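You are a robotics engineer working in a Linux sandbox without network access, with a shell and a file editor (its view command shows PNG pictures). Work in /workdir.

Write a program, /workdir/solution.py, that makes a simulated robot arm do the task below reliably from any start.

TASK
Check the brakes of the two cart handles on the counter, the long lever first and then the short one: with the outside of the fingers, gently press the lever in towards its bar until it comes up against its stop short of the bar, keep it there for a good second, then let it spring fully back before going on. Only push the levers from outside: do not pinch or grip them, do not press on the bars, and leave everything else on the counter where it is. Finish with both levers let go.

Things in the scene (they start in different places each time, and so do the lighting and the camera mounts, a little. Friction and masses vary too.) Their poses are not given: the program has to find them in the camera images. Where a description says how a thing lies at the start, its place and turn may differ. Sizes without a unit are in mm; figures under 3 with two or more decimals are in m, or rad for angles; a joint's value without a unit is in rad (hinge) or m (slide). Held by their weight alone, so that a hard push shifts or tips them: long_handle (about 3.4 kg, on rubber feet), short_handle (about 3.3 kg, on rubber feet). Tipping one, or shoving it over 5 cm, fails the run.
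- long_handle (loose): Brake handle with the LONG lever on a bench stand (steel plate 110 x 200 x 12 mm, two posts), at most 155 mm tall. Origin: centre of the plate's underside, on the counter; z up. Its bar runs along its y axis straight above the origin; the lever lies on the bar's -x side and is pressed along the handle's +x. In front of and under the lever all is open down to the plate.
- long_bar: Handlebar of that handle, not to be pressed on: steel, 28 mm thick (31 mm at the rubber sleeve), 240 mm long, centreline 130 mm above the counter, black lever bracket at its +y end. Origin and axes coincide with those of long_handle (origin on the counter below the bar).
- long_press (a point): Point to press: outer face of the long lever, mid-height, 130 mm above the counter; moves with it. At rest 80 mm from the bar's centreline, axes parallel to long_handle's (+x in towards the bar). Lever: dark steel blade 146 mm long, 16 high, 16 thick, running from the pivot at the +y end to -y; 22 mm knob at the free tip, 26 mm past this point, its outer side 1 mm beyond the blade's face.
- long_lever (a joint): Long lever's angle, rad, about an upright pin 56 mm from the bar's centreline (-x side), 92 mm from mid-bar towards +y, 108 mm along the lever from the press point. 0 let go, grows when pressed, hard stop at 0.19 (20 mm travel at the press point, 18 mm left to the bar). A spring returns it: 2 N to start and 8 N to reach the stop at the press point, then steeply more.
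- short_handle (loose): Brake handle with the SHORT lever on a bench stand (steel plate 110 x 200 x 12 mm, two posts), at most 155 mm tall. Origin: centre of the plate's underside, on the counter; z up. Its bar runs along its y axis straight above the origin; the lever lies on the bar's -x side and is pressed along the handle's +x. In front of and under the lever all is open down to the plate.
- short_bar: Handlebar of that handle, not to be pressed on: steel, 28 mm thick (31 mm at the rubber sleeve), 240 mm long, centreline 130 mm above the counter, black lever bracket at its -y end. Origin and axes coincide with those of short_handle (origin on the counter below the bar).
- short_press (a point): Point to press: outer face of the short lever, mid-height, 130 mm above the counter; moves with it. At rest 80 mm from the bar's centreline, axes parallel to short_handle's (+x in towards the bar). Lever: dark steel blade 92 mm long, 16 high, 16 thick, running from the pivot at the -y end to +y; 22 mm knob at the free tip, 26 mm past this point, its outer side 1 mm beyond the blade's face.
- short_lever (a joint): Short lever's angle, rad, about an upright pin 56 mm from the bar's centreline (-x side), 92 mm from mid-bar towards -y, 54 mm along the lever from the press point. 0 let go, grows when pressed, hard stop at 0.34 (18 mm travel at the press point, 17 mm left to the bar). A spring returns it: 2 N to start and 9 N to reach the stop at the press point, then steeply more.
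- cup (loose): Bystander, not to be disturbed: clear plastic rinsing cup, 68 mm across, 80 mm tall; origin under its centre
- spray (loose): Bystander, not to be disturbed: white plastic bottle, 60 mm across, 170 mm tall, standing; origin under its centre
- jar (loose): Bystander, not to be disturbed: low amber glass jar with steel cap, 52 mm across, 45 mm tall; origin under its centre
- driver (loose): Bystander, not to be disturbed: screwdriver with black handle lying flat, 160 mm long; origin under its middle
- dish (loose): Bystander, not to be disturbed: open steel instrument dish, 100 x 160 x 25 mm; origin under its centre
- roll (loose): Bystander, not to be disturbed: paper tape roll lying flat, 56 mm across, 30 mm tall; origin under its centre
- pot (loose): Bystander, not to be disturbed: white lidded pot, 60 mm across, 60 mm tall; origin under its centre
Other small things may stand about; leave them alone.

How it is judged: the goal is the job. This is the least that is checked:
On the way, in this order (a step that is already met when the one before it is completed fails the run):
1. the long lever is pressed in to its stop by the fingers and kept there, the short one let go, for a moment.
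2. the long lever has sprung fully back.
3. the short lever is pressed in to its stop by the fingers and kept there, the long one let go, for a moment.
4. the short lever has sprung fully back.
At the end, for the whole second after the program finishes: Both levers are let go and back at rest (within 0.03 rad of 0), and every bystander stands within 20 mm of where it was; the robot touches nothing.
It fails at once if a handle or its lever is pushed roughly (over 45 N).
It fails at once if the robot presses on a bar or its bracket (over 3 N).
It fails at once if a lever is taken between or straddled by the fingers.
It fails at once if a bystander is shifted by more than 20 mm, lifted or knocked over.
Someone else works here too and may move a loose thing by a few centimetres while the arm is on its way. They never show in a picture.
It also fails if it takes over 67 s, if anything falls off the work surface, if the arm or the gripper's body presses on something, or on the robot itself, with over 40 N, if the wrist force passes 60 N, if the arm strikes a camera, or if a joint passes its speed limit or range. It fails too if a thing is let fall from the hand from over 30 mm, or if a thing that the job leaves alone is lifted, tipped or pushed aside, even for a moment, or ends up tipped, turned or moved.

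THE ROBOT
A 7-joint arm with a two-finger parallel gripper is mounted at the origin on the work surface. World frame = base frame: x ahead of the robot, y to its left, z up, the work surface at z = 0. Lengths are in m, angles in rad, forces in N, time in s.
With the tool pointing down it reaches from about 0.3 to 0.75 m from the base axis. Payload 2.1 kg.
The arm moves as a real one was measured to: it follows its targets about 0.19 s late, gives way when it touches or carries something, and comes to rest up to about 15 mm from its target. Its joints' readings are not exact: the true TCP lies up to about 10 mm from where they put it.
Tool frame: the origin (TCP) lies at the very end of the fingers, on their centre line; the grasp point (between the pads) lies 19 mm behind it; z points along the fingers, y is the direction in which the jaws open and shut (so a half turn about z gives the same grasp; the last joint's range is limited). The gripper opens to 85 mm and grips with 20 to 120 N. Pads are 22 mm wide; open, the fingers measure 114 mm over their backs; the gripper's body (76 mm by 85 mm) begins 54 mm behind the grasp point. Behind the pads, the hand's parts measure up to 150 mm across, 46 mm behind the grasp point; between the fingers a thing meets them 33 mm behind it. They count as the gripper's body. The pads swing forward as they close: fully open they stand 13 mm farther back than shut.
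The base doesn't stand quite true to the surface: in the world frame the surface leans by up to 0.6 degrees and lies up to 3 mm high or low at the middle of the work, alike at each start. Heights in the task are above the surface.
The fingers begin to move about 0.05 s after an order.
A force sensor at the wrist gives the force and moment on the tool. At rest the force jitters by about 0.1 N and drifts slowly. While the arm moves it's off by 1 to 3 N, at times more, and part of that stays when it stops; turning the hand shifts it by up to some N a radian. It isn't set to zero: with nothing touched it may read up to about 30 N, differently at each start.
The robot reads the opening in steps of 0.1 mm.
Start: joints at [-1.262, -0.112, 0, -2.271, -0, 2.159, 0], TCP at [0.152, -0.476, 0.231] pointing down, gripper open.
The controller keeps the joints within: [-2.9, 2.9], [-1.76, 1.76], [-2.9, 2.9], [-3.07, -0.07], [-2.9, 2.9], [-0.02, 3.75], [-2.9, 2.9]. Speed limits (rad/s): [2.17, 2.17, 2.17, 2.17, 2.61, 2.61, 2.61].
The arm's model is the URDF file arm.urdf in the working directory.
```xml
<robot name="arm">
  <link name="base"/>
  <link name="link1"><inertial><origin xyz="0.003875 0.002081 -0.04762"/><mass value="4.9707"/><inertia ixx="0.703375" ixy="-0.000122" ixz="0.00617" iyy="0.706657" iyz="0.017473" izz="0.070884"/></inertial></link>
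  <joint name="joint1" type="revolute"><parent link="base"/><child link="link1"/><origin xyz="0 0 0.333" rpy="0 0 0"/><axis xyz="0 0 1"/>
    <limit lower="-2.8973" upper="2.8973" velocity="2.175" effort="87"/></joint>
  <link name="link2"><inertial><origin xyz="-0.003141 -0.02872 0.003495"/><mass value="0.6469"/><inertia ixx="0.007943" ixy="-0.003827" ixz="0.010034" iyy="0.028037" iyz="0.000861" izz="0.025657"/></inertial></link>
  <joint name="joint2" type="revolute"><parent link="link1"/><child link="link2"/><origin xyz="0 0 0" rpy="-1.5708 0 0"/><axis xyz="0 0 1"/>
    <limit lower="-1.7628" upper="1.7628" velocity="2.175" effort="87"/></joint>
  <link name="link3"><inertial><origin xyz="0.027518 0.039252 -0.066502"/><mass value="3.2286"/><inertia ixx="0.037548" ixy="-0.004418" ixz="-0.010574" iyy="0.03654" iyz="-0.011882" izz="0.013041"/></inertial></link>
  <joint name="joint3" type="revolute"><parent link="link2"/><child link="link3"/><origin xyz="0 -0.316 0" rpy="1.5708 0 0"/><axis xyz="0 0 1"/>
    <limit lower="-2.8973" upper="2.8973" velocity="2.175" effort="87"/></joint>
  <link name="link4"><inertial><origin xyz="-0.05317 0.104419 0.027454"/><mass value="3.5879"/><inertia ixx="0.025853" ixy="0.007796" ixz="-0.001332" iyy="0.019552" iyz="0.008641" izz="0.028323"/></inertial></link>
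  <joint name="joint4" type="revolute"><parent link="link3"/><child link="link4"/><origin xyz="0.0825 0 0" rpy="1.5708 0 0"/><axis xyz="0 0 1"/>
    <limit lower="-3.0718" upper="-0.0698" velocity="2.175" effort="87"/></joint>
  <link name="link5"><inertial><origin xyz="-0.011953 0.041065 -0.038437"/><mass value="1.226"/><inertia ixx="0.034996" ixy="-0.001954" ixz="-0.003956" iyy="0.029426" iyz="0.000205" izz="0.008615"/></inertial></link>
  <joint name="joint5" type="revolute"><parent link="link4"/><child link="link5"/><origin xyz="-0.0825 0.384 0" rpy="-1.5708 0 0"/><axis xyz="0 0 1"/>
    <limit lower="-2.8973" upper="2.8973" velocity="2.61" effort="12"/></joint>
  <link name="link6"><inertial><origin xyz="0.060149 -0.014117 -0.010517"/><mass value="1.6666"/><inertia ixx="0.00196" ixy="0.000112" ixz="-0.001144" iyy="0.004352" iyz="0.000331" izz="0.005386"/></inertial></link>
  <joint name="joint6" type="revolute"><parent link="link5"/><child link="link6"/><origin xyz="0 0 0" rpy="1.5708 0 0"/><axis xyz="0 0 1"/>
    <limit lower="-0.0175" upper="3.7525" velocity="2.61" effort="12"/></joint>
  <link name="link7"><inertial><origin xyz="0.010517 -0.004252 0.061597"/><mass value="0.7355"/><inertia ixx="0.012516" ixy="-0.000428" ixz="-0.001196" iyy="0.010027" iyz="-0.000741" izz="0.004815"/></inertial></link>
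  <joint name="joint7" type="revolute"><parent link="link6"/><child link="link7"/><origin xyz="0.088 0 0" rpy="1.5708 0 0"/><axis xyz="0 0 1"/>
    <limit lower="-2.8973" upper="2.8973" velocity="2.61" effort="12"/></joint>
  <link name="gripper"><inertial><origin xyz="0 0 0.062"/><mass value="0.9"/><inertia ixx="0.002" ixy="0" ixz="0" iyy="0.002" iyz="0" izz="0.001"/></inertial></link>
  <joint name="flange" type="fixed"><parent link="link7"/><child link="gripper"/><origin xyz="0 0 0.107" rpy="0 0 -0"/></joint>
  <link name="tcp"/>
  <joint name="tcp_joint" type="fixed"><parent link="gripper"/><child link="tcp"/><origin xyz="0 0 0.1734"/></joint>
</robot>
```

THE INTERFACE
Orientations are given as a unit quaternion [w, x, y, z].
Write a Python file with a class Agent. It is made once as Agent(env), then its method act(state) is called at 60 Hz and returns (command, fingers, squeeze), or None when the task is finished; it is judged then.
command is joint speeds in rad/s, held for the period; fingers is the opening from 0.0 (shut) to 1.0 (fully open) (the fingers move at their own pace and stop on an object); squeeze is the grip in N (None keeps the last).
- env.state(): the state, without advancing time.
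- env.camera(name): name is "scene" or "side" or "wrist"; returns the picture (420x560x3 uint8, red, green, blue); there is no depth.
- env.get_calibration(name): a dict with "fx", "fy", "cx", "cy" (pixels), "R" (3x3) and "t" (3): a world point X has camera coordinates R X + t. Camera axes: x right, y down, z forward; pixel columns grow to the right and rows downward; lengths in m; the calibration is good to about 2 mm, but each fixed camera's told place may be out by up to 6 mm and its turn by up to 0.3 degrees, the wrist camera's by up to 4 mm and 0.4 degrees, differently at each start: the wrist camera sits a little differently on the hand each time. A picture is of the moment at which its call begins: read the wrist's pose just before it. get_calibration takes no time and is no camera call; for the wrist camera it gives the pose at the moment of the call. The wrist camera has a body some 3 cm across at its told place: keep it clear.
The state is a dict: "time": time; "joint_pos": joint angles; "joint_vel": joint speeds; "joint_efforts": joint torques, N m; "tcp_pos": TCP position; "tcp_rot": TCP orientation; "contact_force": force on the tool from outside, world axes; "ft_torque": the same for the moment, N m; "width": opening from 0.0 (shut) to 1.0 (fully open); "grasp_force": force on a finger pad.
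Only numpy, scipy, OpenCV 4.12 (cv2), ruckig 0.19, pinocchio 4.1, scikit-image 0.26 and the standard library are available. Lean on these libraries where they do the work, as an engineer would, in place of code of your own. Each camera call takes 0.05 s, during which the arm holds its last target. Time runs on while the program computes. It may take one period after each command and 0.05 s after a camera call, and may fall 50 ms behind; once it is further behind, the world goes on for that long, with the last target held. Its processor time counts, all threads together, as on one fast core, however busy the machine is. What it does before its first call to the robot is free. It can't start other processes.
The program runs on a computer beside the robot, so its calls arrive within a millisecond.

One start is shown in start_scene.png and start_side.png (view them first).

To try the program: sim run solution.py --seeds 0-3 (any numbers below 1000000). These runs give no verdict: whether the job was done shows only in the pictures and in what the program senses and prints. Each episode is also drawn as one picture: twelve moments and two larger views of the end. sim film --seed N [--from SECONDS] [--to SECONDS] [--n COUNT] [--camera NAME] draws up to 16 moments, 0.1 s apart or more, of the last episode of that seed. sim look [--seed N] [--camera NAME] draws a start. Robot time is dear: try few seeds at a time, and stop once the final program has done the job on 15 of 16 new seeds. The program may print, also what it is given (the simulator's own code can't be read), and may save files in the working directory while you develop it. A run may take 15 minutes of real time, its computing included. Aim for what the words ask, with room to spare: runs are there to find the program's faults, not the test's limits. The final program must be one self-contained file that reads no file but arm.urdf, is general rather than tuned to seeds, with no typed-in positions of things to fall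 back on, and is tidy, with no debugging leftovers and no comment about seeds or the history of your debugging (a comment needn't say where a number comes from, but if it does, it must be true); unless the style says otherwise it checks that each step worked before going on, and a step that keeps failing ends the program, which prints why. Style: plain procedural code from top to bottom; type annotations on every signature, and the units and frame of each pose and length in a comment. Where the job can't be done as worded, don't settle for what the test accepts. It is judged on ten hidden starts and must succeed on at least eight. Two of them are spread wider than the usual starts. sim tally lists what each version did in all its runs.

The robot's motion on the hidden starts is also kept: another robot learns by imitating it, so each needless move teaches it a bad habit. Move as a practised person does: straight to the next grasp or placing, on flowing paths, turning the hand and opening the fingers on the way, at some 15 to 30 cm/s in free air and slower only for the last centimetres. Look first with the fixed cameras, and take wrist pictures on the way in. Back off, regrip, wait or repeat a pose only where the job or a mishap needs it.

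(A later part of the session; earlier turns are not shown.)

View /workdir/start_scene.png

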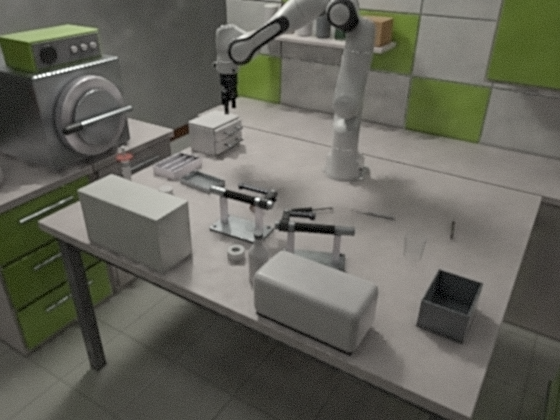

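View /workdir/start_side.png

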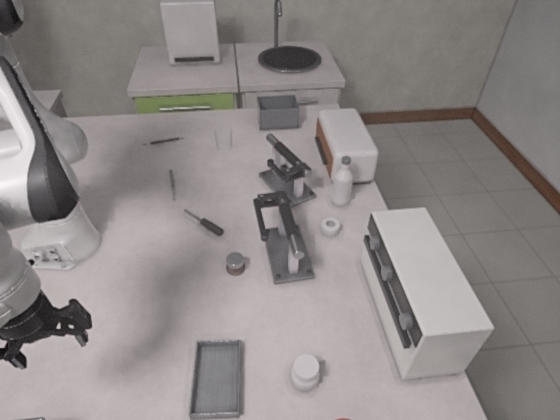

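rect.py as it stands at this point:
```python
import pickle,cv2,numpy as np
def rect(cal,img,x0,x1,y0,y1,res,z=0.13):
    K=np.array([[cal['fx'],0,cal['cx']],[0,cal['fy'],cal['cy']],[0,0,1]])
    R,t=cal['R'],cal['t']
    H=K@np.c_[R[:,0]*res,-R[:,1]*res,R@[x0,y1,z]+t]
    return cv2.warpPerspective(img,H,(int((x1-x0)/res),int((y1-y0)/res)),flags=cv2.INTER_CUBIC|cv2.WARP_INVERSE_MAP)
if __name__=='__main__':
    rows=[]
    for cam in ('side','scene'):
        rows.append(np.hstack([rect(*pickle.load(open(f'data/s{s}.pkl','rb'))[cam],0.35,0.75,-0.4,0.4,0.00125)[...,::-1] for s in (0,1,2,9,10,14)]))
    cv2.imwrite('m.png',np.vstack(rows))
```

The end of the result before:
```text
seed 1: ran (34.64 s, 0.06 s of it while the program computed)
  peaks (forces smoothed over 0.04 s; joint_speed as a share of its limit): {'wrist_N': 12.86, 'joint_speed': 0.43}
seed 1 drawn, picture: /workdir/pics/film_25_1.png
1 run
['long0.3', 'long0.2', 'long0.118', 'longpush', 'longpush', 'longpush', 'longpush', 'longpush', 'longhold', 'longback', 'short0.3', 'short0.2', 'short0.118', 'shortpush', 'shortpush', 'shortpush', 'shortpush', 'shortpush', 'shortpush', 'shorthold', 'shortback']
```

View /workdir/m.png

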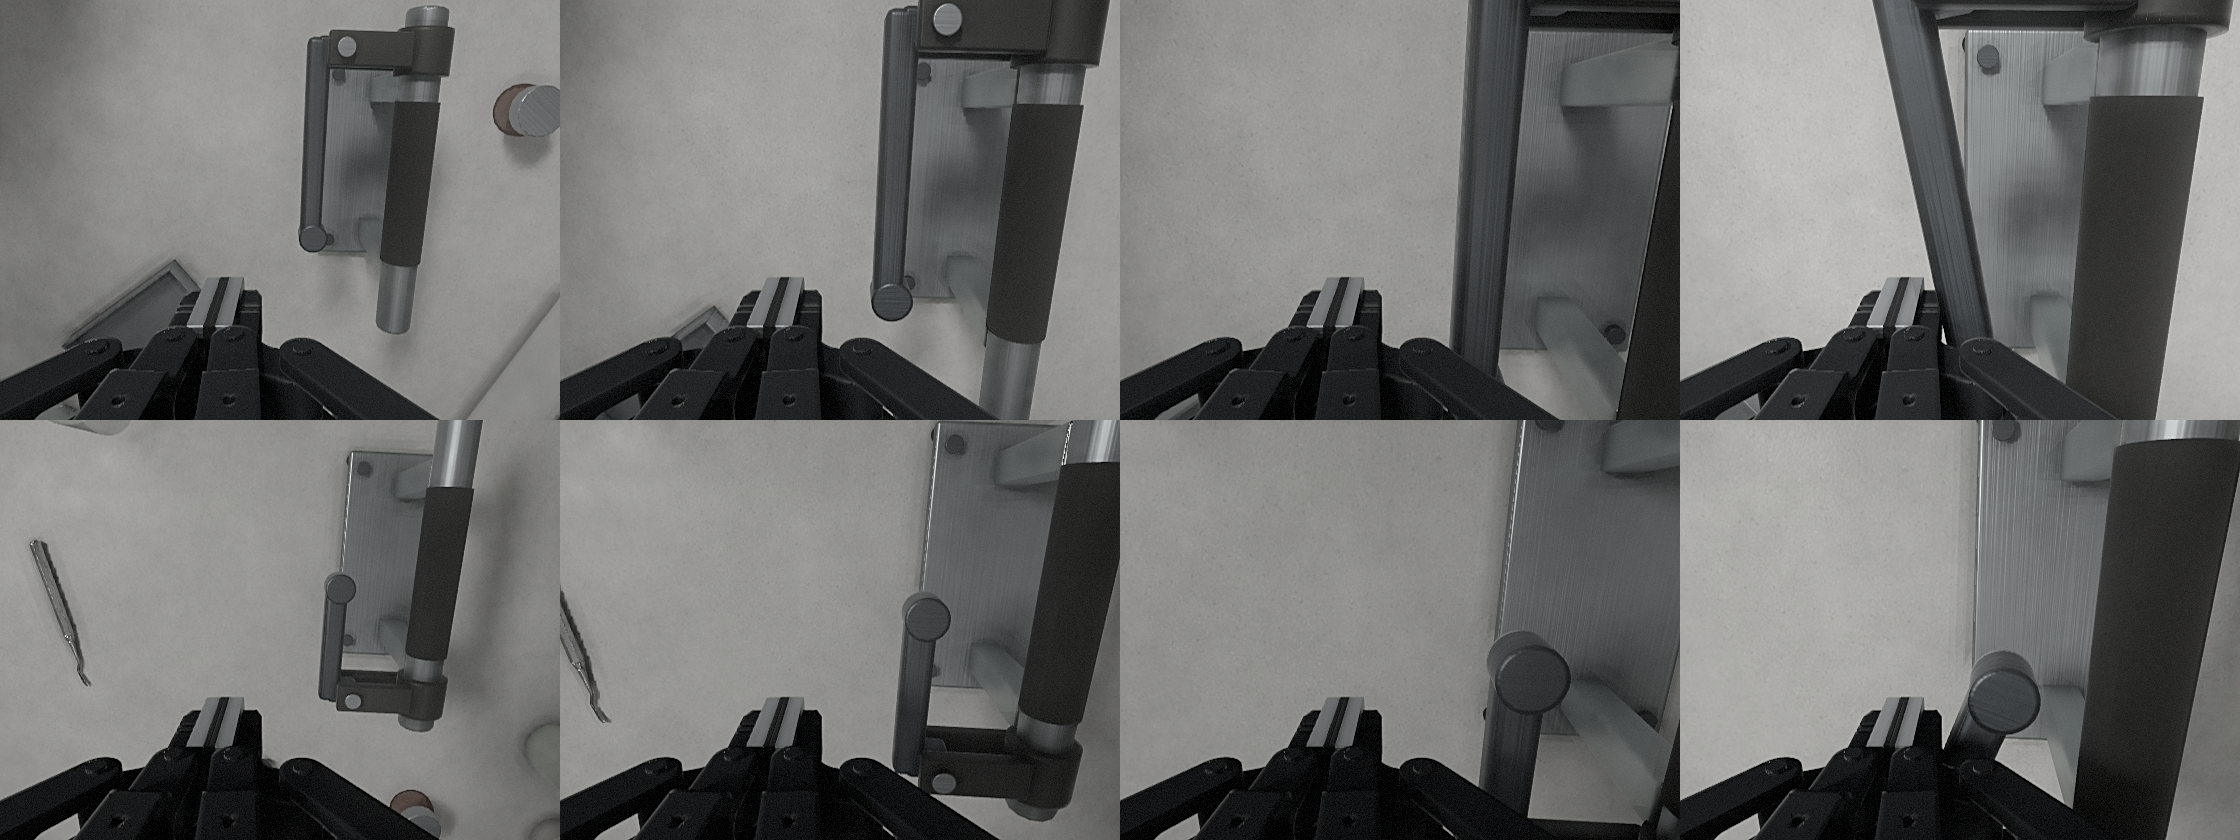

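```bash
cd /workdir; python - <<'E'
import pickle,cv2,numpy as np
from scipy.spatial.transform import Rotation as Ro
np.set_printoptions(precision=1,suppress=True,linewidth=200)
log,pics=pickle.load(open('/workdir/data/explore.pkl','rb'))
for i,(tag,p,q,st) in enumerate(log):
    if i%(12 if 'push' in tag or 'hold' in tag else 15): continue
    x,y,a=(0.534,-0.122,0.46) if p[1]<0 else (0.607,0.285,-0.06)
    R=Ro.from_euler('z',a).as_matrix(); o=np.array([x,y,0])
    print(f"{st['time']:.2f} {tag:10s}",1e3*R.T@(p[:3]-o),1e3*R.T@(st['tcp_pos']-o),'F',R.T@(st['contact_force']-log[0][3]['contact_force']),'dq',1e3*(st['joint_pos']-q),round(st['width'],3),round(st['grasp_force'],1))
E
```

View /workdir/pics/film_25_1.png

```text
0.00 m          [-499.6 -148.1  231.2] [-499.6 -148.1  231.2] F [0. 0. 0.] dq [ 0.   0.   0.   0.1 -0.  -0.1 -0.1] 1.001 0.0
0.25 m          [-495.7 -146.8  231.9] [-499.6 -148.1  231.2] F [-0.1  0.  -0.2] dq [-7.3  6.3  0.   5.2  0.   1.  -5.9] 0.692 0.0
0.50 m          [-475.7 -140.   235.5] [-495.4 -148.7  231.1] F [-0.3  0.4  0.4] dq [-39.4  37.7   1.9  29.9  -0.    7.6 -36.5] 0.236 0.0
0.75 m          [-434.3 -126.1  243. ] [-472.2 -147.5  230.8] F [-0.4  0.1 -1.3] dq [-78.1  85.4   2.8  59.6  -0.   23.9 -74.2] 0.0 0.0
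1.00 m          [-374.7 -106.   253.8] [-424.1 -135.9  238.1] F [-0.6 -0.5  0.6] dq [-114.2  101.1    5.7   62.4   -0.    36.5 -104. ] 0.0 0.0
1.25 m          [-305.1  -82.5  266.4] [-358.5 -114.5  251. ] F [-0.  -0.1  0.1] dq [-137.4   79.5    8.7   37.3   -0.    40.5 -123.1] 0.0 0.0
1.50 m          [-236.2  -59.2  278.9] [-286.1  -88.   264.7] F [ 0.3 -0.2 -0. ] dq [-135.8   38.2   10.3   -1.4   -0.    41.3 -121.4] 0.0 0.0
1.75 m          [-178.6  -39.8  289.4] [-219.9  -58.8  273.4] F [ 0.3  0.7 -0.6] dq [-109.2   -4.5   10.7  -47.7   -0.    49.5  -98.7] 0.0 0.0
2.00 m          [-140.1  -26.8  296.4] [-168.8  -35.5  285.6] F [ 0.8  0.5 -0.1] dq [-71.2 -33.7  10.7 -64.5  -0.   45.5 -66.4] 0.0 0.0
2.25 m          [-122.7  -20.9  299.5] [-136.5  -22.8  293.9] F [ 1.5  0.4 -0. ] dq [-35.5 -33.4  10.7 -52.2  -0.   37.7 -36.3] 0.0 0.0
2.50 rest       [-120.  -20.  300.] [-123.   -19.7  295.1] F [ 0.7  0.4 -0. ] dq [-14.6 -16.   10.7 -32.4  -0.   32.3 -18.6] 0.0 0.0
2.75 rest       [-120.  -20.  300.] [-121.4  -20.4  295. ] F [ 0.4  0.2 -0. ] dq [-12.9  -9.6  10.7 -26.   -0.   30.3 -16.8] 0.0 0.0
3.00 m          [-120.  -20.  300.] [-121.4  -20.4  295.1] F [0.  0.4 0. ] dq [-12.9  -9.4  10.7 -25.5  -0.   29.7 -16.8] 0.0 0.0
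3.30 m          [-120.  -20.  279.] [-121.4  -20.4  294.6] F [-0.1  0.3  0.4] dq [-12.9 -23.5  10.7  14.2  -0.  -25.  -16.7] 0.0 0.0
3.55 m          [-120.   -20.   224.2] [-121.2  -20.7  274. ] F [0.5 0.4 0.9] dq [ -12.9  -53.4   10.7   78.6   -0.  -131.7  -16.4] 0.0 0.0
3.80 m          [-120.   -20.   200.1] [-121.4  -20.3  218.5] F [ 0.9 -0.2 -1.1] dq [-12.9 -20.4  10.7  32.   -0.  -62.5 -16.4] 0.0 0.0
4.05 rest       [-120.  -20.  200.] [-121.9  -19.7  196. ] F [ 0.3  0.3 -0.7] dq [-12.9  15.2  10.7  10.3  -0.  -14.6 -16.3] 0.0 0.0
4.30 rest       [-120.  -20.  200.] [-121.5  -20.2  196.2] F [ 0.2  0.4 -0. ] dq [-12.9  15.2  10.7  10.2   0.  -12.1 -16.3] 0.0 0.0
4.60 m          [-120.   -20.   194.1] [-121.4  -20.3  196.2] F [ 0.4  0.2 -0.2] dq [-12.9   6.5  10.7  17.3  -0.  -27.7 -16.3] 0.0 0.0
4.85 m          [-120.   -20.   164.1] [-120.9  -20.9  191.9] F [ 0.7 -0.   1.2] dq [-12.9 -39.4  10.7  39.   -0.  -87.7 -16.2] 0.0 0.0
5.10 m          [-120.   -20.   129.6] [-121.6  -19.9  161.5] F [0.6 0.5 0.1] dq [-12.9 -60.8  10.7  27.3   0.  -93.7 -16.2] 0.0 0.0
5.35 m          [-120.  -20.  118.] [-122.3  -18.9  126.8] F [-0.1 -0.3 -0.6] dq [-12.9 -18.   10.7   9.2   0.  -39.  -16.2] 0.0 0.0
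5.60 rest       [-120.  -20.  118.] [-122.   -19.2  116.2] F [ 0.3  0.3 -0.3] dq [-12.9   7.4  10.7   7.8   0.  -15.6 -16.2] 0.0 0.0
5.85 rest       [-120.  -20.  118.] [-121.7  -19.5  116.3] F [0.3 0.2 0.1] dq [-12.9   7.5  10.7   7.8   0.  -14.4 -16.2] 0.0 0.0
5.90 longpush   [-119.8  -20.   118. ] [-121.7  -19.5  116.3] F [0.3 0.1 0.1] dq [-13.3   7.1  10.7   7.4   0.  -14.3 -16.5] 0.0 0.0
6.15 longpush   [-117.4  -20.   118. ] [-121.7  -19.5  116.3] F [0.2 0.2 0.1] dq [-17.1   3.1  10.7   2.3   0.  -13.  -20.1] 0.0 0.0
6.35 longpush   [-115.  -20.  118.] [-120.7  -19.   116.3] F [-0.   0.1 -0.2] dq [-18.6  -0.9  10.7  -2.9   0.  -11.1 -21.3] 0.0 0.0
6.55 longpush   [-112.6  -20.   118. ] [-119.   -17.8  116.4] F [0.5 0.3 0.1] dq [-18.1  -4.9  10.7  -8.1   0.   -9.1 -21. ] 0.0 0.0
6.75 longpush   [-110.2  -20.   118. ] [-117.4  -16.8  116.5] F [0.5 0.1 0.1] dq [-17.9  -8.9  10.7 -13.3   0.   -7.1 -20.9] 0.0 0.0
6.95 longpush   [-107.8  -20.   118. ] [-115.8  -16.1  116.8] F [ 0.4  0.3 -0. ] dq [-18.  -12.9  10.7 -17.7   0.   -5.7 -20.9] 0.0 0.0
7.20 longpush   [-105.4  -20.   118. ] [-113.3  -15.9  117.5] F [ 0.1  0.1 -0. ] dq [-17.6 -15.9  10.7 -19.7   0.   -4.5 -20.6] 0.0 0.0
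7.40 longpush   [-103.  -20.  118.] [-111.2  -16.   117.6] F [ 0.2 -0.1  0.1] dq [-18.1 -16.7  10.7 -21.   -0.   -3.2 -21. ] 0.0 0.0
7.60 longpush   [-100.6  -20.   118. ] [-108.6  -16.   117.5] F [0.3 0.2 0. ] dq [-17.9 -16.6  10.7 -21.4   0.   -2.  -20.9] 0.0 0.0
7.80 longpush   [-98.2 -20.  118. ] [-106.1  -16.2  117.4] F [0.2 0.1 0.5] dq [-17.9 -16.4  10.7 -21.7   0.   -0.7 -20.8] 0.0 0.0
8.00 longpush   [-95.8 -20.  118. ] [-103.6  -16.3  117.3] F [0.4 0.1 0.4] dq [-17.8 -16.3  10.7 -22.1   0.    0.6 -20.8] 0.0 0.0
8.25 longpush   [-93.4 -20.  118. ] [-100.9  -16.5  117.2] F [0.2 0.2 0. ] dq [-17.5 -15.6  10.7 -21.8   0.    1.9 -20.4] 0.0 0.0
8.45 longpush   [-91. -20. 118.] [-98.7 -16.6 117.2] F [ 0.4  0.2 -0.1] dq [-17.9 -16.1  10.7 -22.8   0.    3.3 -20.8] 0.0 0.0
8.65 longpush   [-88.6 -20.  118. ] [-97.1 -16.8 117.2] F [-1.9  1.   1.5] dq [-19.3 -17.4  10.7 -25.    0.    4.7 -21.5] -0.0 1.1
8.85 longpush   [-86.2 -20.  118. ] [-96.7 -16.8 117.2] F [-2.2  0.5  1.1] dq [-22.3 -21.   10.7 -29.7   0.    6.  -23.4] -0.0 1.2
9.05 longpush   [-83.8 -20.  118. ] [-95.1 -17.2 117.2] F [-2.6  0.3  1.1] dq [-23.9 -22.3  10.7 -31.6   0.    7.4 -24.3] -0.0 1.5
9.30 longpush   [-81.4 -20.  118. ] [-93.4 -17.6 117.2] F [-3.2  0.4  1.6] dq [-25.3 -23.1  10.7 -33.    0.    8.9 -25.6] -0.0 1.8
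9.50 longpush   [-79. -20. 118.] [-91.9 -17.8 117.2] F [-3.8  0.2  1.5] dq [-27.  -24.6  10.7 -35.4   0.   10.3 -27.1] -0.0 2.1
9.70 longpush   [-76.6 -20.  118. ] [-90.3 -18.2 117.2] F [-4.3  0.2  2.2] dq [-28.1 -25.7  10.4 -37.1   0.   11.8 -28.1] -0.0 2.3
9.90 longpush   [-74.2 -20.  118. ] [-88.6 -18.5 117.2] F [-5.1  0.2  2.2] dq [-28.9 -26.9   9.7 -39.1   0.   13.2 -29.2] -0.0 2.6
10.10 longpush   [-71.8 -20.  118. ] [-87.1 -18.7 117.2] F [-5.4  0.2  2.2] dq [-29.6 -28.2   9.  -40.8   0.   14.  -30.2] -0.0 2.8
10.35 longpush   [-69.4 -20.  118. ] [-85.6 -18.9 117.2] F [-6.  -0.1  2.5] dq [-30.3 -28.8   8.1 -41.5   0.   12.7 -31.1] -0.0 3.1
10.55 longpush   [-67. -20. 118.] [-84.3 -19.1 117.2] F [-6.2 -0.2  2.5] dq [-31.3 -30.    7.5 -43.    0.   12.1 -32.2] -0.0 3.3
10.75 longpush   [-64.6 -20.  118. ] [-82.9 -19.3 117.2] F [-6.6 -0.2  2.6] dq [-32.  -30.9   6.8 -43.9   0.   11.2 -33.2] -0.0 3.5
10.95 longpush   [-62.2 -20.  118. ] [-81.4 -19.4 117.2] F [-7.  -0.2  2.8] dq [-32.7 -31.8   6.  -44.9   0.   10.1 -34.1] -0.0 3.8
11.15 longpush   [-59.8 -20.  118. ] [-80.  -19.5 117.2] F [-7.5 -0.4  2.5] dq [-33.4 -32.7   5.4 -45.9   0.    8.9 -35. ] -0.0 4.0
11.40 longpush   [-57.4 -20.  118. ] [-78.5 -19.6 117.2] F [-8.  -0.5  2.9] dq [-33.8 -33.3   4.6 -46.4   0.    7.3 -35.7] -0.0 4.2
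11.60 longpush   [-55. -20. 118.] [-77.5 -19.7 117.2] F [-9.4 -0.4  3.5] dq [-34.8 -34.8   3.7 -48.1   0.    5.8 -37. ] -0.0 4.9
11.80 longpush   [-52.6 -20.  118. ] [-77.4 -19.7 117.3] F [-10.3  -0.5   3.3] dq [-36.4 -37.4   2.3 -50.6   0.    2.4 -39.1] -0.0 5.3
12.00 longhold   [-50.6 -20.  118. ] [-77.3 -19.6 117.3] F [-11.3  -0.8   3.6] dq [-37.4 -39.1   0.8 -52.2   0.   -0.9 -40.7] -0.0 5.8
12.20 longhold   [-50.6 -20.  118. ] [-77.3 -19.6 117.3] F [-11.7  -0.4   3.8] dq [-36.2 -37.6  -0.3 -49.5   0.   -5.  -39.8] -0.0 6.0
12.40 longhold   [-50.6 -20.  118. ] [-77.3 -19.6 117.3] F [-11.8  -0.6   4. ] dq [-36.  -37.4  -0.5 -48.9   0.   -5.8 -39.7] -0.0 6.0
12.60 longhold   [-50.6 -20.  118. ] [-77.3 -19.6 117.3] F [-11.9  -0.5   4.1] dq [-36.  -37.4  -0.5 -48.9   0.   -5.8 -39.7] -0.0 6.0
12.80 longhold   [-50.6 -20.  118. ] [-77.3 -19.6 117.3] F [-11.7  -0.4   4.1] dq [-36.  -37.4  -0.5 -48.9   0.   -5.8 -39.7] -0.0 6.0
13.20 longback   [-51.6 -20.  118. ] [-77.3 -19.6 117.3] F [-11.9  -0.5   4.1] dq [-34.6 -35.5  -0.5 -46.3   0.   -6.6 -38.3] -0.0 6.0
13.45 longback   [-60.9 -20.  118. ] [-77.5 -19.6 117.3] F [-10.7   0.1   4.1] dq [-22.  -18.8  -0.8 -23.3   0.  -13.1 -25.7] -0.0 5.4
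13.70 longback   [-79.5 -20.  118. ] [-78.2 -19.8 117. ] F [-7.8  2.5  6.2] dq [  4.3  14.   -1.9  20.9   0.  -25.4   0.6] -0.0 3.9
13.95 longback   [-100.6  -20.   118. ] [-87.3 -19.2 116.2] F [-4.6  2.7  4.4] dq [ 24.9  38.   -3.7  51.3   0.  -37.4  30.8] -0.0 2.4
14.20 longback   [-115.4  -20.   118. ] [-101.6  -20.2  113.4] F [ 0.7 -0.1  0.4] dq [ 25.   46.2  -3.7  52.2   0.  -30.2  36.1] 0.0 0.0
14.45 longback   [-119.9  -20.   118. ] [-111.9  -22.   111.4] F [-0.2  0.6 -0.3] dq [ 13.9  42.7  -3.7  39.9   0.  -18.7  25.7] 0.0 0.0
14.70 longrest   [-120.  -20.  118.] [-115.5  -21.4  112.3] F [0.7 0.2 0. ] dq [  9.2  33.1  -3.7  29.8   0.  -16.8  20.7] 0.0 0.0
14.95 longrest   [-120.  -20.  118.] [-115.7  -21.1  112.6] F [ 0.5  0.1 -0.1] dq [  9.2  31.3  -3.7  28.4   0.  -16.5  20.5] 0.0 0.0
15.25 m          [-120.   -20.   124.1] [-115.7  -21.1  112.6] F [ 0.5  0.2 -0.2] dq [ 9.2 44.1 -3.7 24.6  0.  -0.  20.5] 0.0 0.0
15.50 m          [-120.   -20.   167.7] [-114.2  -22.9  120.1] F [ 0.8 -0.3 -1.3] dq [  9.2 111.6  -3.7  -9.8  -0.  114.1  20.3] 0.0 0.0
15.75 m          [-120.   -20.   225.5] [-114.4  -22.6  163.6] F [ 0.6  0.8 -1.7] dq [  9.2 113.   -3.7 -48.8   0.  155.9  20.2] 0.0 0.0
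16.00 m          [-120.   -20.   249.6] [-114.1  -22.9  224.8] F [ 0.4 -0.8  1.5] dq [  9.2  42.2  -3.7 -24.2  -0.   72.3  20.2] 0.0 0.0
16.25 m          [-119.1  -18.7  250.2] [-115.5  -21.2  246. ] F [0.2 0.3 0.5] dq [ 6.   8.1 -3.7 -6.  -0.  26.5 15.2] 0.0 0.0
16.50 m          [-110.3   -4.9  252. ] [-115.7  -20.   245.6] F [-0.1 -0.2 -0.1] dq [-27.1  23.9  -2.4   5.7  -0.   26.8 -36.6] 0.0 0.0
16.75 m          [-88.2  29.6 256.5] [-105.1   -8.   245.7] F [-0.5 -0.3  0.1] dq [ -82.1   55.2    0.5   27.    -0.    30.5 -129.6] 0.0 0.0
17.00 m          [-53.2  84.2 263.6] [-75.1  29.6 251.3] F [ 0.1 -0.6  0.4] dq [-125.2   66.     3.8   33.8   -0.    30.3 -197.5] 0.0 0.0
17.25 m          [-132.5 -283.5  272.5] [-124.4 -350.1  259.8] F [ 0.2 -0.4 -0.5] dq [-151.2   35.4    7.     1.7   -0.    32.5 -238.9] 0.0 0.0
17.50 m          [-128.3 -199.3  281.8] [-126.9 -265.6  266.2] F [ 0.4  0.3 -0.8] dq [-146.9  -24.     8.5  -66.3   -0.    46.4 -239.1] 0.0 0.0
17.75 m          [-124.5 -124.8  290. ] [-131.5 -183.9  279.7] F [-0.7  0.6  0.7] dq [-117.   -85.3    8.8 -120.4   -0.    51.2 -200.6] 0.0 0.0
18.00 m          [-121.8  -70.5  296. ] [-130.7 -115.1  289.1] F [-0.3  0.4  0.3] dq [ -78.5  -93.8    8.9 -126.7   -0.    52.6 -141.9] 0.0 0.0
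18.25 m          [-120.4  -41.6  299.2] [-127.2  -66.5  292.8] F [0.1 0.6 0.6] dq [-42.7 -63.6   8.9 -94.    0.   46.2 -80.4] 0.0 0.0
18.50 m          [-120.   -34.1  300. ] [-123.6  -42.2  294.2] F [-0.6  0.4  0.3] dq [-18.2 -27.6   8.9 -50.3   0.   34.2 -33.5] 0.0 0.0
18.75 rest       [-120.  -34.  300.] [-121.1  -37.3  294.5] F [-0.1 -0.3  0.1] dq [-13.  -11.8   8.9 -30.3   0.   27.4 -19. ] 0.0 0.0
19.00 rest       [-120.  -34.  300.] [-120.8  -37.2  294.9] F [-0.2 -0.3 -0.1] dq [-13.  -10.7   8.8 -28.    0.   25.7 -17.8] 0.0 0.0
19.30 m          [-120.   -34.   291.7] [-120.8  -37.2  294.9] F [-0.2 -0.5  0. ] dq [-13.  -15.5   8.8 -12.2  -0.    5.  -17.6] 0.0 0.0
19.55 m          [-120.   -34.   242.2] [-121.2  -37.4  285.7] F [-0.3 -0.3  1.4] dq [ -13.   -41.     8.8   65.7    0.  -110.2  -17.4] 0.0 0.0
19.80 m          [-120.   -34.   202.5] [-119.8  -36.6  235.5] F [ 0.8 -0.8 -0.2] dq [-13.  -33.1   8.8  51.3   0.  -95.3 -17.3] 0.0 0.0
20.05 rest       [-120.  -34.  200.] [-121.   -37.2  196.3] F [-0.7 -0.1 -1.4] dq [-13.   13.4   8.8  12.7   0.  -22.6 -17.3] 0.0 0.0
20.30 rest       [-120.  -34.  200.] [-120.3  -36.7  194.8] F [-0.4 -0.2 -0.2] dq [-13.   16.4   8.9  11.9   0.  -16.8 -17.3] 0.0 0.0
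20.60 m          [-120.   -34.   198.4] [-120.2  -36.7  194.8] F [-0.5  0.  -0.1] dq [-13.   14.4   8.9  13.7   0.  -20.3 -17.3] 0.0 0.0
20.85 m          [-120.   -34.   176.3] [-119.7  -36.4  194.2] F [-0.4 -0.3  0.6] dq [-13.  -15.5   8.9  34.7   0.  -67.8 -17.3] 0.0 0.0
21.10 m          [-120.   -34.   139.5] [-120.5  -36.8  173.4] F [-0.2 -0.2  0.6] dq [-13.  -50.8   8.8  33.6   0.  -95.9 -17.2] 0.0 0.0
21.35 m          [-120.   -34.   119.1] [-121.8  -37.5  135. ] F [-0.7 -0.2 -0.6] dq [-13.  -27.5   8.8  14.    0.1 -57.  -17.2] 0.0 0.0
21.60 rest       [-120.  -34.  118.] [-121.6  -37.3  115.9] F [-0.4 -0.3 -0.5] dq [-13.    7.    8.8   8.9   0.  -21.7 -17.3] 0.0 0.0
21.85 rest       [-120.  -34.  118.] [-121.2  -37.1  115.4] F [-0.2 -0.1  0.3] dq [-13.    8.4   8.8   8.9   0.  -19.  -17.2] 0.0 0.0
22.05 shortpush  [-119.6  -34.   118. ] [-121.2  -37.1  115.4] F [-0.2 -0.2  0.1] dq [-12.6   7.6   8.8   7.6   0.  -18.4 -16.9] 0.0 0.0
22.25 shortpush  [-117.2  -34.   118. ] [-121.1  -37.   115.4] F [-0.2 -0.   0.2] dq [-10.4   2.4   8.8   0.1   0.  -15.9 -14.6] 0.0 0.0
22.45 shortpush  [-114.8  -34.   118. ] [-120.8  -37.2  115.4] F [-0.3 -0.1  0.1] dq [ -8.1  -2.8   8.3  -7.4   0.  -12.9 -12.3] 0.0 0.0
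22.65 shortpush  [-112.4  -34.   118. ] [-120.2  -37.8  115.5] F [-0.5 -0.2  0.2] dq [ -5.9  -8.    6.8 -15.    0.   -9.9 -10.1] 0.0 0.0
22.85 shortpush  [-110.  -34.  118.] [-119.2  -38.2  116. ] F [-0.1 -0.1  0.1] dq [ -3.7 -13.2   5.3 -21.3   0.   -7.4  -7.9] 0.0 0.0
23.10 shortpush  [-107.6  -34.   118. ] [-116.8  -38.   117.2] F [-0.6  0.2  0. ] dq [ -1.4 -17.1   3.6 -24.1   0.   -5.   -5.7] 0.0 0.0
23.30 shortpush  [-105.2  -34.   118. ] [-114.9  -37.6  117.2] F [-0.3  0.1  0.3] dq [  0.7 -18.5   2.4 -26.6   0.   -2.5  -3.5] 0.0 0.0
23.50 shortpush  [-102.8  -34.   118. ] [-112.7  -37.2  117. ] F [-0.5 -0.1  0. ] dq [  2.8 -18.7   1.2 -28.    0.   -0.   -1.3] 0.0 0.0
23.70 shortpush  [-100.4  -34.   118. ] [-110.1  -36.9  116.9] F [-0.3  0.1 -0.1] dq [  3.5 -18.7   0.8 -28.7   0.    2.4   0.8] 0.0 0.0
23.90 shortpush  [-98. -34. 118.] [-107.4  -36.6  116.8] F [-0.3 -0.3  0.1] dq [  3.5 -18.6   0.8 -29.5   0.    5.    2.9] 0.0 0.0
24.15 shortpush  [-95.6 -34.  118. ] [-104.1  -36.3  116.7] F [-0.5 -0.1  0.1] dq [  3.2 -17.2   0.8 -28.5   0.    7.5   5.1] 0.0 0.0
24.35 shortpush  [-93.2 -34.  118. ] [-101.9  -36.   116.6] F [-0.5 -0.4  0.4] dq [  3.7 -17.8   0.8 -30.2   0.   10.1   7.2] 0.0 0.0
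24.55 shortpush  [-90.8 -34.  118. ] [-99.5 -35.7 116.5] F [-0.3 -0.1 -0.2] dq [  4.1 -18.3   0.8 -31.7   0.   12.7   9.3] 0.0 0.0
24.75 shortpush  [-88.4 -34.  118. ] [-96.8 -35.5 116.5] F [-0.2  0.1 -0.3] dq [  4.2 -18.4   0.8 -32.6   0.   15.3  11.3] 0.0 0.0
24.95 shortpush  [-86. -34. 118.] [-94.1 -35.3 116.3] F [-0.3 -0.  -0.1] dq [  4.3 -18.4   0.8 -33.4   0.   18.   13.4] 0.0 0.0
25.20 shortpush  [-83.6 -34.  118. ] [-90.8 -34.9 116.2] F [-0.2 -0.1  0.2] dq [  4.  -16.9   0.8 -32.3   0.1  20.6  15.5] 0.0 0.0
25.40 shortpush  [-81.2 -34.  118. ] [-88.5 -34.6 116. ] F [-0.4 -0.1  0.2] dq [  4.4 -17.5   0.8 -34.2   0.1  23.3  17.5] 0.0 0.0
25.60 shortpush  [-78.8 -34.  118. ] [-86.1 -34.3 116. ] F [-1.1 -0.1  0.5] dq [  4.8 -18.1   0.8 -35.7   0.1  26.   19.5] -0.0 0.6
25.80 shortpush  [-76.4 -34.  118. ] [-86.1 -34.4 116. ] F [-2.3 -0.2  0.9] dq [  6.6 -21.2   0.8 -39.1   0.   22.2  21.5] -0.0 1.0
26.00 shortpush  [-74. -34. 118.] [-85.8 -34.4 116.1] F [-2.9  0.1  0.9] dq [  8.4 -24.1   0.8 -42.5   0.1  19.5  23.5] -0.0 1.3
26.25 shortpush  [-71.6 -34.  118. ] [-84.3 -33.9 116.1] F [-3.5  0.2  0.8] dq [  9.9 -24.6   0.8 -42.7   0.   17.   24.6] -0.0 1.7
26.45 shortpush  [-69.2 -34.  118. ] [-83.4 -33.6 116.1] F [-4.2  0.3  1. ] dq [ 11.5 -26.5   0.8 -45.2   0.1  16.1  25.8] -0.0 1.9
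26.65 shortpush  [-66.8 -34.  118. ] [-82.2 -33.2 116.1] F [-4.7  0.5  1.4] dq [ 13.  -28.1   0.8 -47.3   0.   15.   26.8] -0.0 2.2
26.85 shortpush  [-64.4 -34.  118. ] [-81.  -32.9 116.1] F [-5.3  0.8  1.5] dq [ 14.4 -29.4   0.8 -48.8   0.1  13.6  27.7] -0.0 2.5
27.05 shortpush  [-62. -34. 118.] [-79.6 -32.5 116.2] F [-5.9  1.1  1.7] dq [ 15.7 -30.6   0.8 -50.2   0.1  12.1  28.6] -0.0 2.8
27.30 shortpush  [-59.6 -34.  118. ] [-78.  -32.1 116.2] F [-6.4  1.2  1.5] dq [ 16.9 -30.7   0.8 -49.9   0.1   9.5  29.1] -0.0 3.1
27.50 shortpush  [-57.2 -34.  118. ] [-76.9 -31.9 116.2] F [-7.   1.3  1.7] dq [ 18.2 -32.5   0.8 -52.4   0.1   8.7  30.1] -0.0 3.3
27.70 shortpush  [-54.8 -34.  118. ] [-75.6 -31.6 116.2] F [-7.2  1.4  1.9] dq [ 19.4 -34.1   0.8 -54.5   0.1   7.7  30.9] -0.0 3.6
27.90 shortpush  [-52.4 -34.  118. ] [-74.3 -31.4 116.2] F [-7.7  1.7  1.8] dq [ 20.4 -35.3   0.8 -55.9   0.    6.3  31.6] -0.0 3.9
28.10 shortpush  [-50. -34. 118.] [-72.9 -31.2 116.2] F [-8.   1.9  2.2] dq [ 21.5 -36.4   0.8 -57.3   0.1   4.9  32.3] -0.0 4.1
28.35 shortpush  [-47.6 -34.  118. ] [-71.1 -31.  116.3] F [-8.5  1.9  2.2] dq [ 22.2 -36.5   0.8 -56.9   0.1   2.2  32.6] -0.0 4.4
28.55 shortpush  [-45.2 -34.  118. ] [-69.9 -30.9 116.3] F [-9.2  1.6  2.3] dq [ 23.2 -38.4   0.8 -59.5   0.1   1.3  33.5] -0.0 4.6
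28.75 shortpush  [-42.8 -34.  118. ] [-68.6 -30.7 116.3] F [-9.5  1.9  2.5] dq [ 24.1 -40.    0.8 -61.6   0.1   0.3  34.1] -0.0 4.8
28.95 shortpush  [-40.4 -34.  118. ] [-67.8 -30.7 116.3] F [-10.6   2.    2.6] dq [ 25.2 -41.7   0.9 -63.5   0.1  -2.8  35. ] -0.0 5.2
29.15 shortpush  [-38. -34. 118.] [-67.7 -30.8 116.4] F [-11.6   2.2   2.9] dq [ 26.5 -44.6   1.1 -67.    0.1  -6.8  36.2] -0.0 5.8
29.35 shorthold  [-37.8 -34.  118. ] [-67.7 -30.9 116.4] F [-12.5   1.8   3.2] dq [ 25.7 -42.5   1.9 -62.7   0.1 -13.2  35.9] -0.0 6.2
29.55 shorthold  [-37.8 -34.  118. ] [-67.7 -30.9 116.4] F [-12.5   2.    3.5] dq [ 25.4 -41.8   2.2 -61.2   0.1 -15.4  35.9] -0.0 6.2
29.75 shorthold  [-37.8 -34.  118. ] [-67.7 -30.9 116.4] F [-12.4   1.9   3.5] dq [ 25.4 -41.7   2.2 -61.    0.1 -15.6  35.9] -0.0 6.2
29.95 shorthold  [-37.8 -34.  118. ] [-67.7 -30.9 116.4] F [-12.4   2.    3.3] dq [ 25.4 -41.7   2.2 -61.    0.1 -15.6  35.9] -0.0 6.2
30.15 shorthold  [-37.8 -34.  118. ] [-67.7 -30.9 116.4] F [-12.6   1.9   3.5] dq [ 25.4 -41.7   2.2 -61.    0.1 -15.6  35.9] -0.0 6.2
30.25 shortback  [-37.8 -34.  118. ] [-67.7 -30.9 116.4] F [-12.6   2.    3.4] dq [ 25.4 -41.7   2.2 -61.    0.1 -15.6  35.9] -0.0 6.2
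30.50 shortback  [-41.9 -34.  118. ] [-67.7 -30.9 116.4] F [-12.4   1.8   3.4] dq [ 22.4 -32.1   2.2 -45.9   0.  -21.1  32.8] -0.0 6.1
30.75 shortback  [-57.8 -34.  118. ] [-67.9 -30.8 116.3] F [-11.1   0.6   3.8] dq [ 10.1   4.9   2.5  11.4   0.1 -41.7  20.6] -0.0 5.2
31.00 shortback  [-82.3 -34.  118. ] [-72.6 -31.3 116.1] F [-6.6 -0.1  5.2] dq [ -9.9  51.8   5.4  82.9   0.1 -70.4   0.6] -0.0 3.4
31.25 shortback  [-105.4  -34.   118. ] [-86.  -34.  115.1] F [-1.3 -0.7  1.6] dq [-24.   66.1   6.5  97.8   0.  -63.8 -19.6] -0.0 0.6
31.50 shortback  [-118.  -34.  118.] [-101.9  -34.   110.3] F [-0.6 -0.2  0.3] dq [-21.7  62.3   6.5  74.1   0.  -36.1 -26.4] 0.0 0.0
31.75 shortrest  [-120.  -34.  118.] [-113.8  -33.8  110.8] F [-0.6 -0.2  0.1] dq [-12.4  39.5   6.5  41.5   0.  -25.3 -18.9] 0.0 0.0
32.00 shortrest  [-120.  -34.  118.] [-116.2  -34.8  112.1] F [-0.4  0.   0.2] dq [-11.7  29.9   6.5  31.    0.  -22.9 -18.1] 0.0 0.0
32.30 m          [-120.  -34.  118.] [-116.4  -34.9  112. ] F [-0.4 -0.2  0.1] dq [-11.7  29.6   6.5  30.    0.  -22.1 -18.1] 0.0 0.0
32.55 m          [-120.   -34.   136.7] [-116.2  -34.8  112.6] F [-0.5 -0.1 -0.4] dq [-11.7  61.1   6.5  18.9   0.   21.7 -18.1] 0.0 0.0
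32.80 m          [-120.   -34.   192.2] [-114.5  -33.8  131.8] F [-0.5  0.3 -1.1] dq [-11.7 108.4   6.5 -27.6   0.  129.7 -18.1] 0.0 0.0
33.05 m          [-120.   -34.   240.6] [-114.5  -34.   190.5] F [-0.5  0.3  0.8] dq [-11.7  72.7   6.5 -44.3   0.  114.9 -18.1] 0.0 0.0
```

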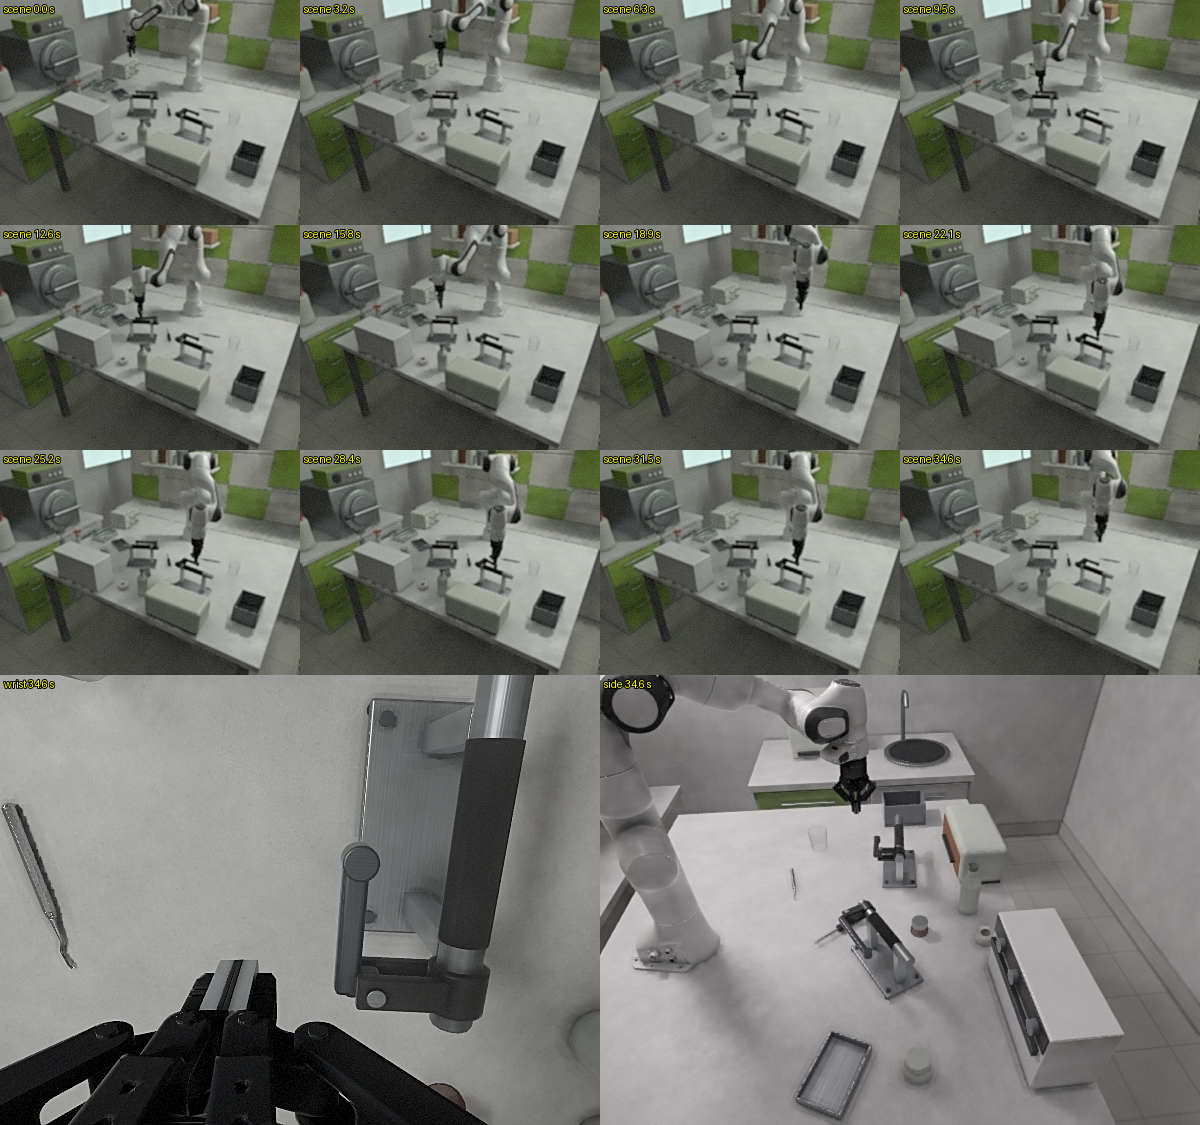

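```bash
cd /workdir; cat > meas.py <<'E'
import pickle,cv2,numpy as np
from scipy.spatial.transform import Rotation as Ro
from rect import rect
log,pics=pickle.load(open('data/explore.pkl','rb'))
out=[]
for tag,st,cal,img in pics:
    if tag not in('long0.3','long0.2','short0.3','short0.2'): continue
    x,y,a=(0.534,-0.122,0.46) if 'long' in tag else (0.607,0.285,-0.06)
    R=Ro.from_euler('z',a).as_matrix(); c=dict(cal); c['R']=cal['R']@R; c['t']=cal['R']@[x,y,0]+cal['t']
    print(tag,-c['R'].T@c['t'])
    r=rect(c,img,-0.11,0.04,-0.14,0.14,0.0003125)[...,::-1]
    r=(255*(r/200.).clip(0,1)**0.7).astype(np.uint8).copy()
    for k in range(-100,41,20): cv2.line(r,(int((k+110)*3.2),0),(int((k+110)*3.2),15),(0,0,255)); cv2.putText(r,str(k),(int((k+110)*3.2)-10,28),0,.4,(0,0,255))
    for k in range(-120,121,20): cv2.line(r,(0,int((140-k)*3.2)),(15,int((140-k)*3.2)),(0,0,255)); cv2.putText(r,str(k),(16,int((140-k)*3.2)+4),0,.4,(0,0,255))
    out.append(r)
cv2.imwrite('m.png',np.hstack(out))
E
python meas.py
```

View /workdir/m.png

```text
long0.3 [-0.10378987  0.05324643  0.43710967]
long0.2 [-0.10120351  0.04989867  0.33961864]
short0.3 [-0.10324951  0.03413269  0.43815357]
short0.2 [-0.09897709  0.03663558  0.33652375]
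```

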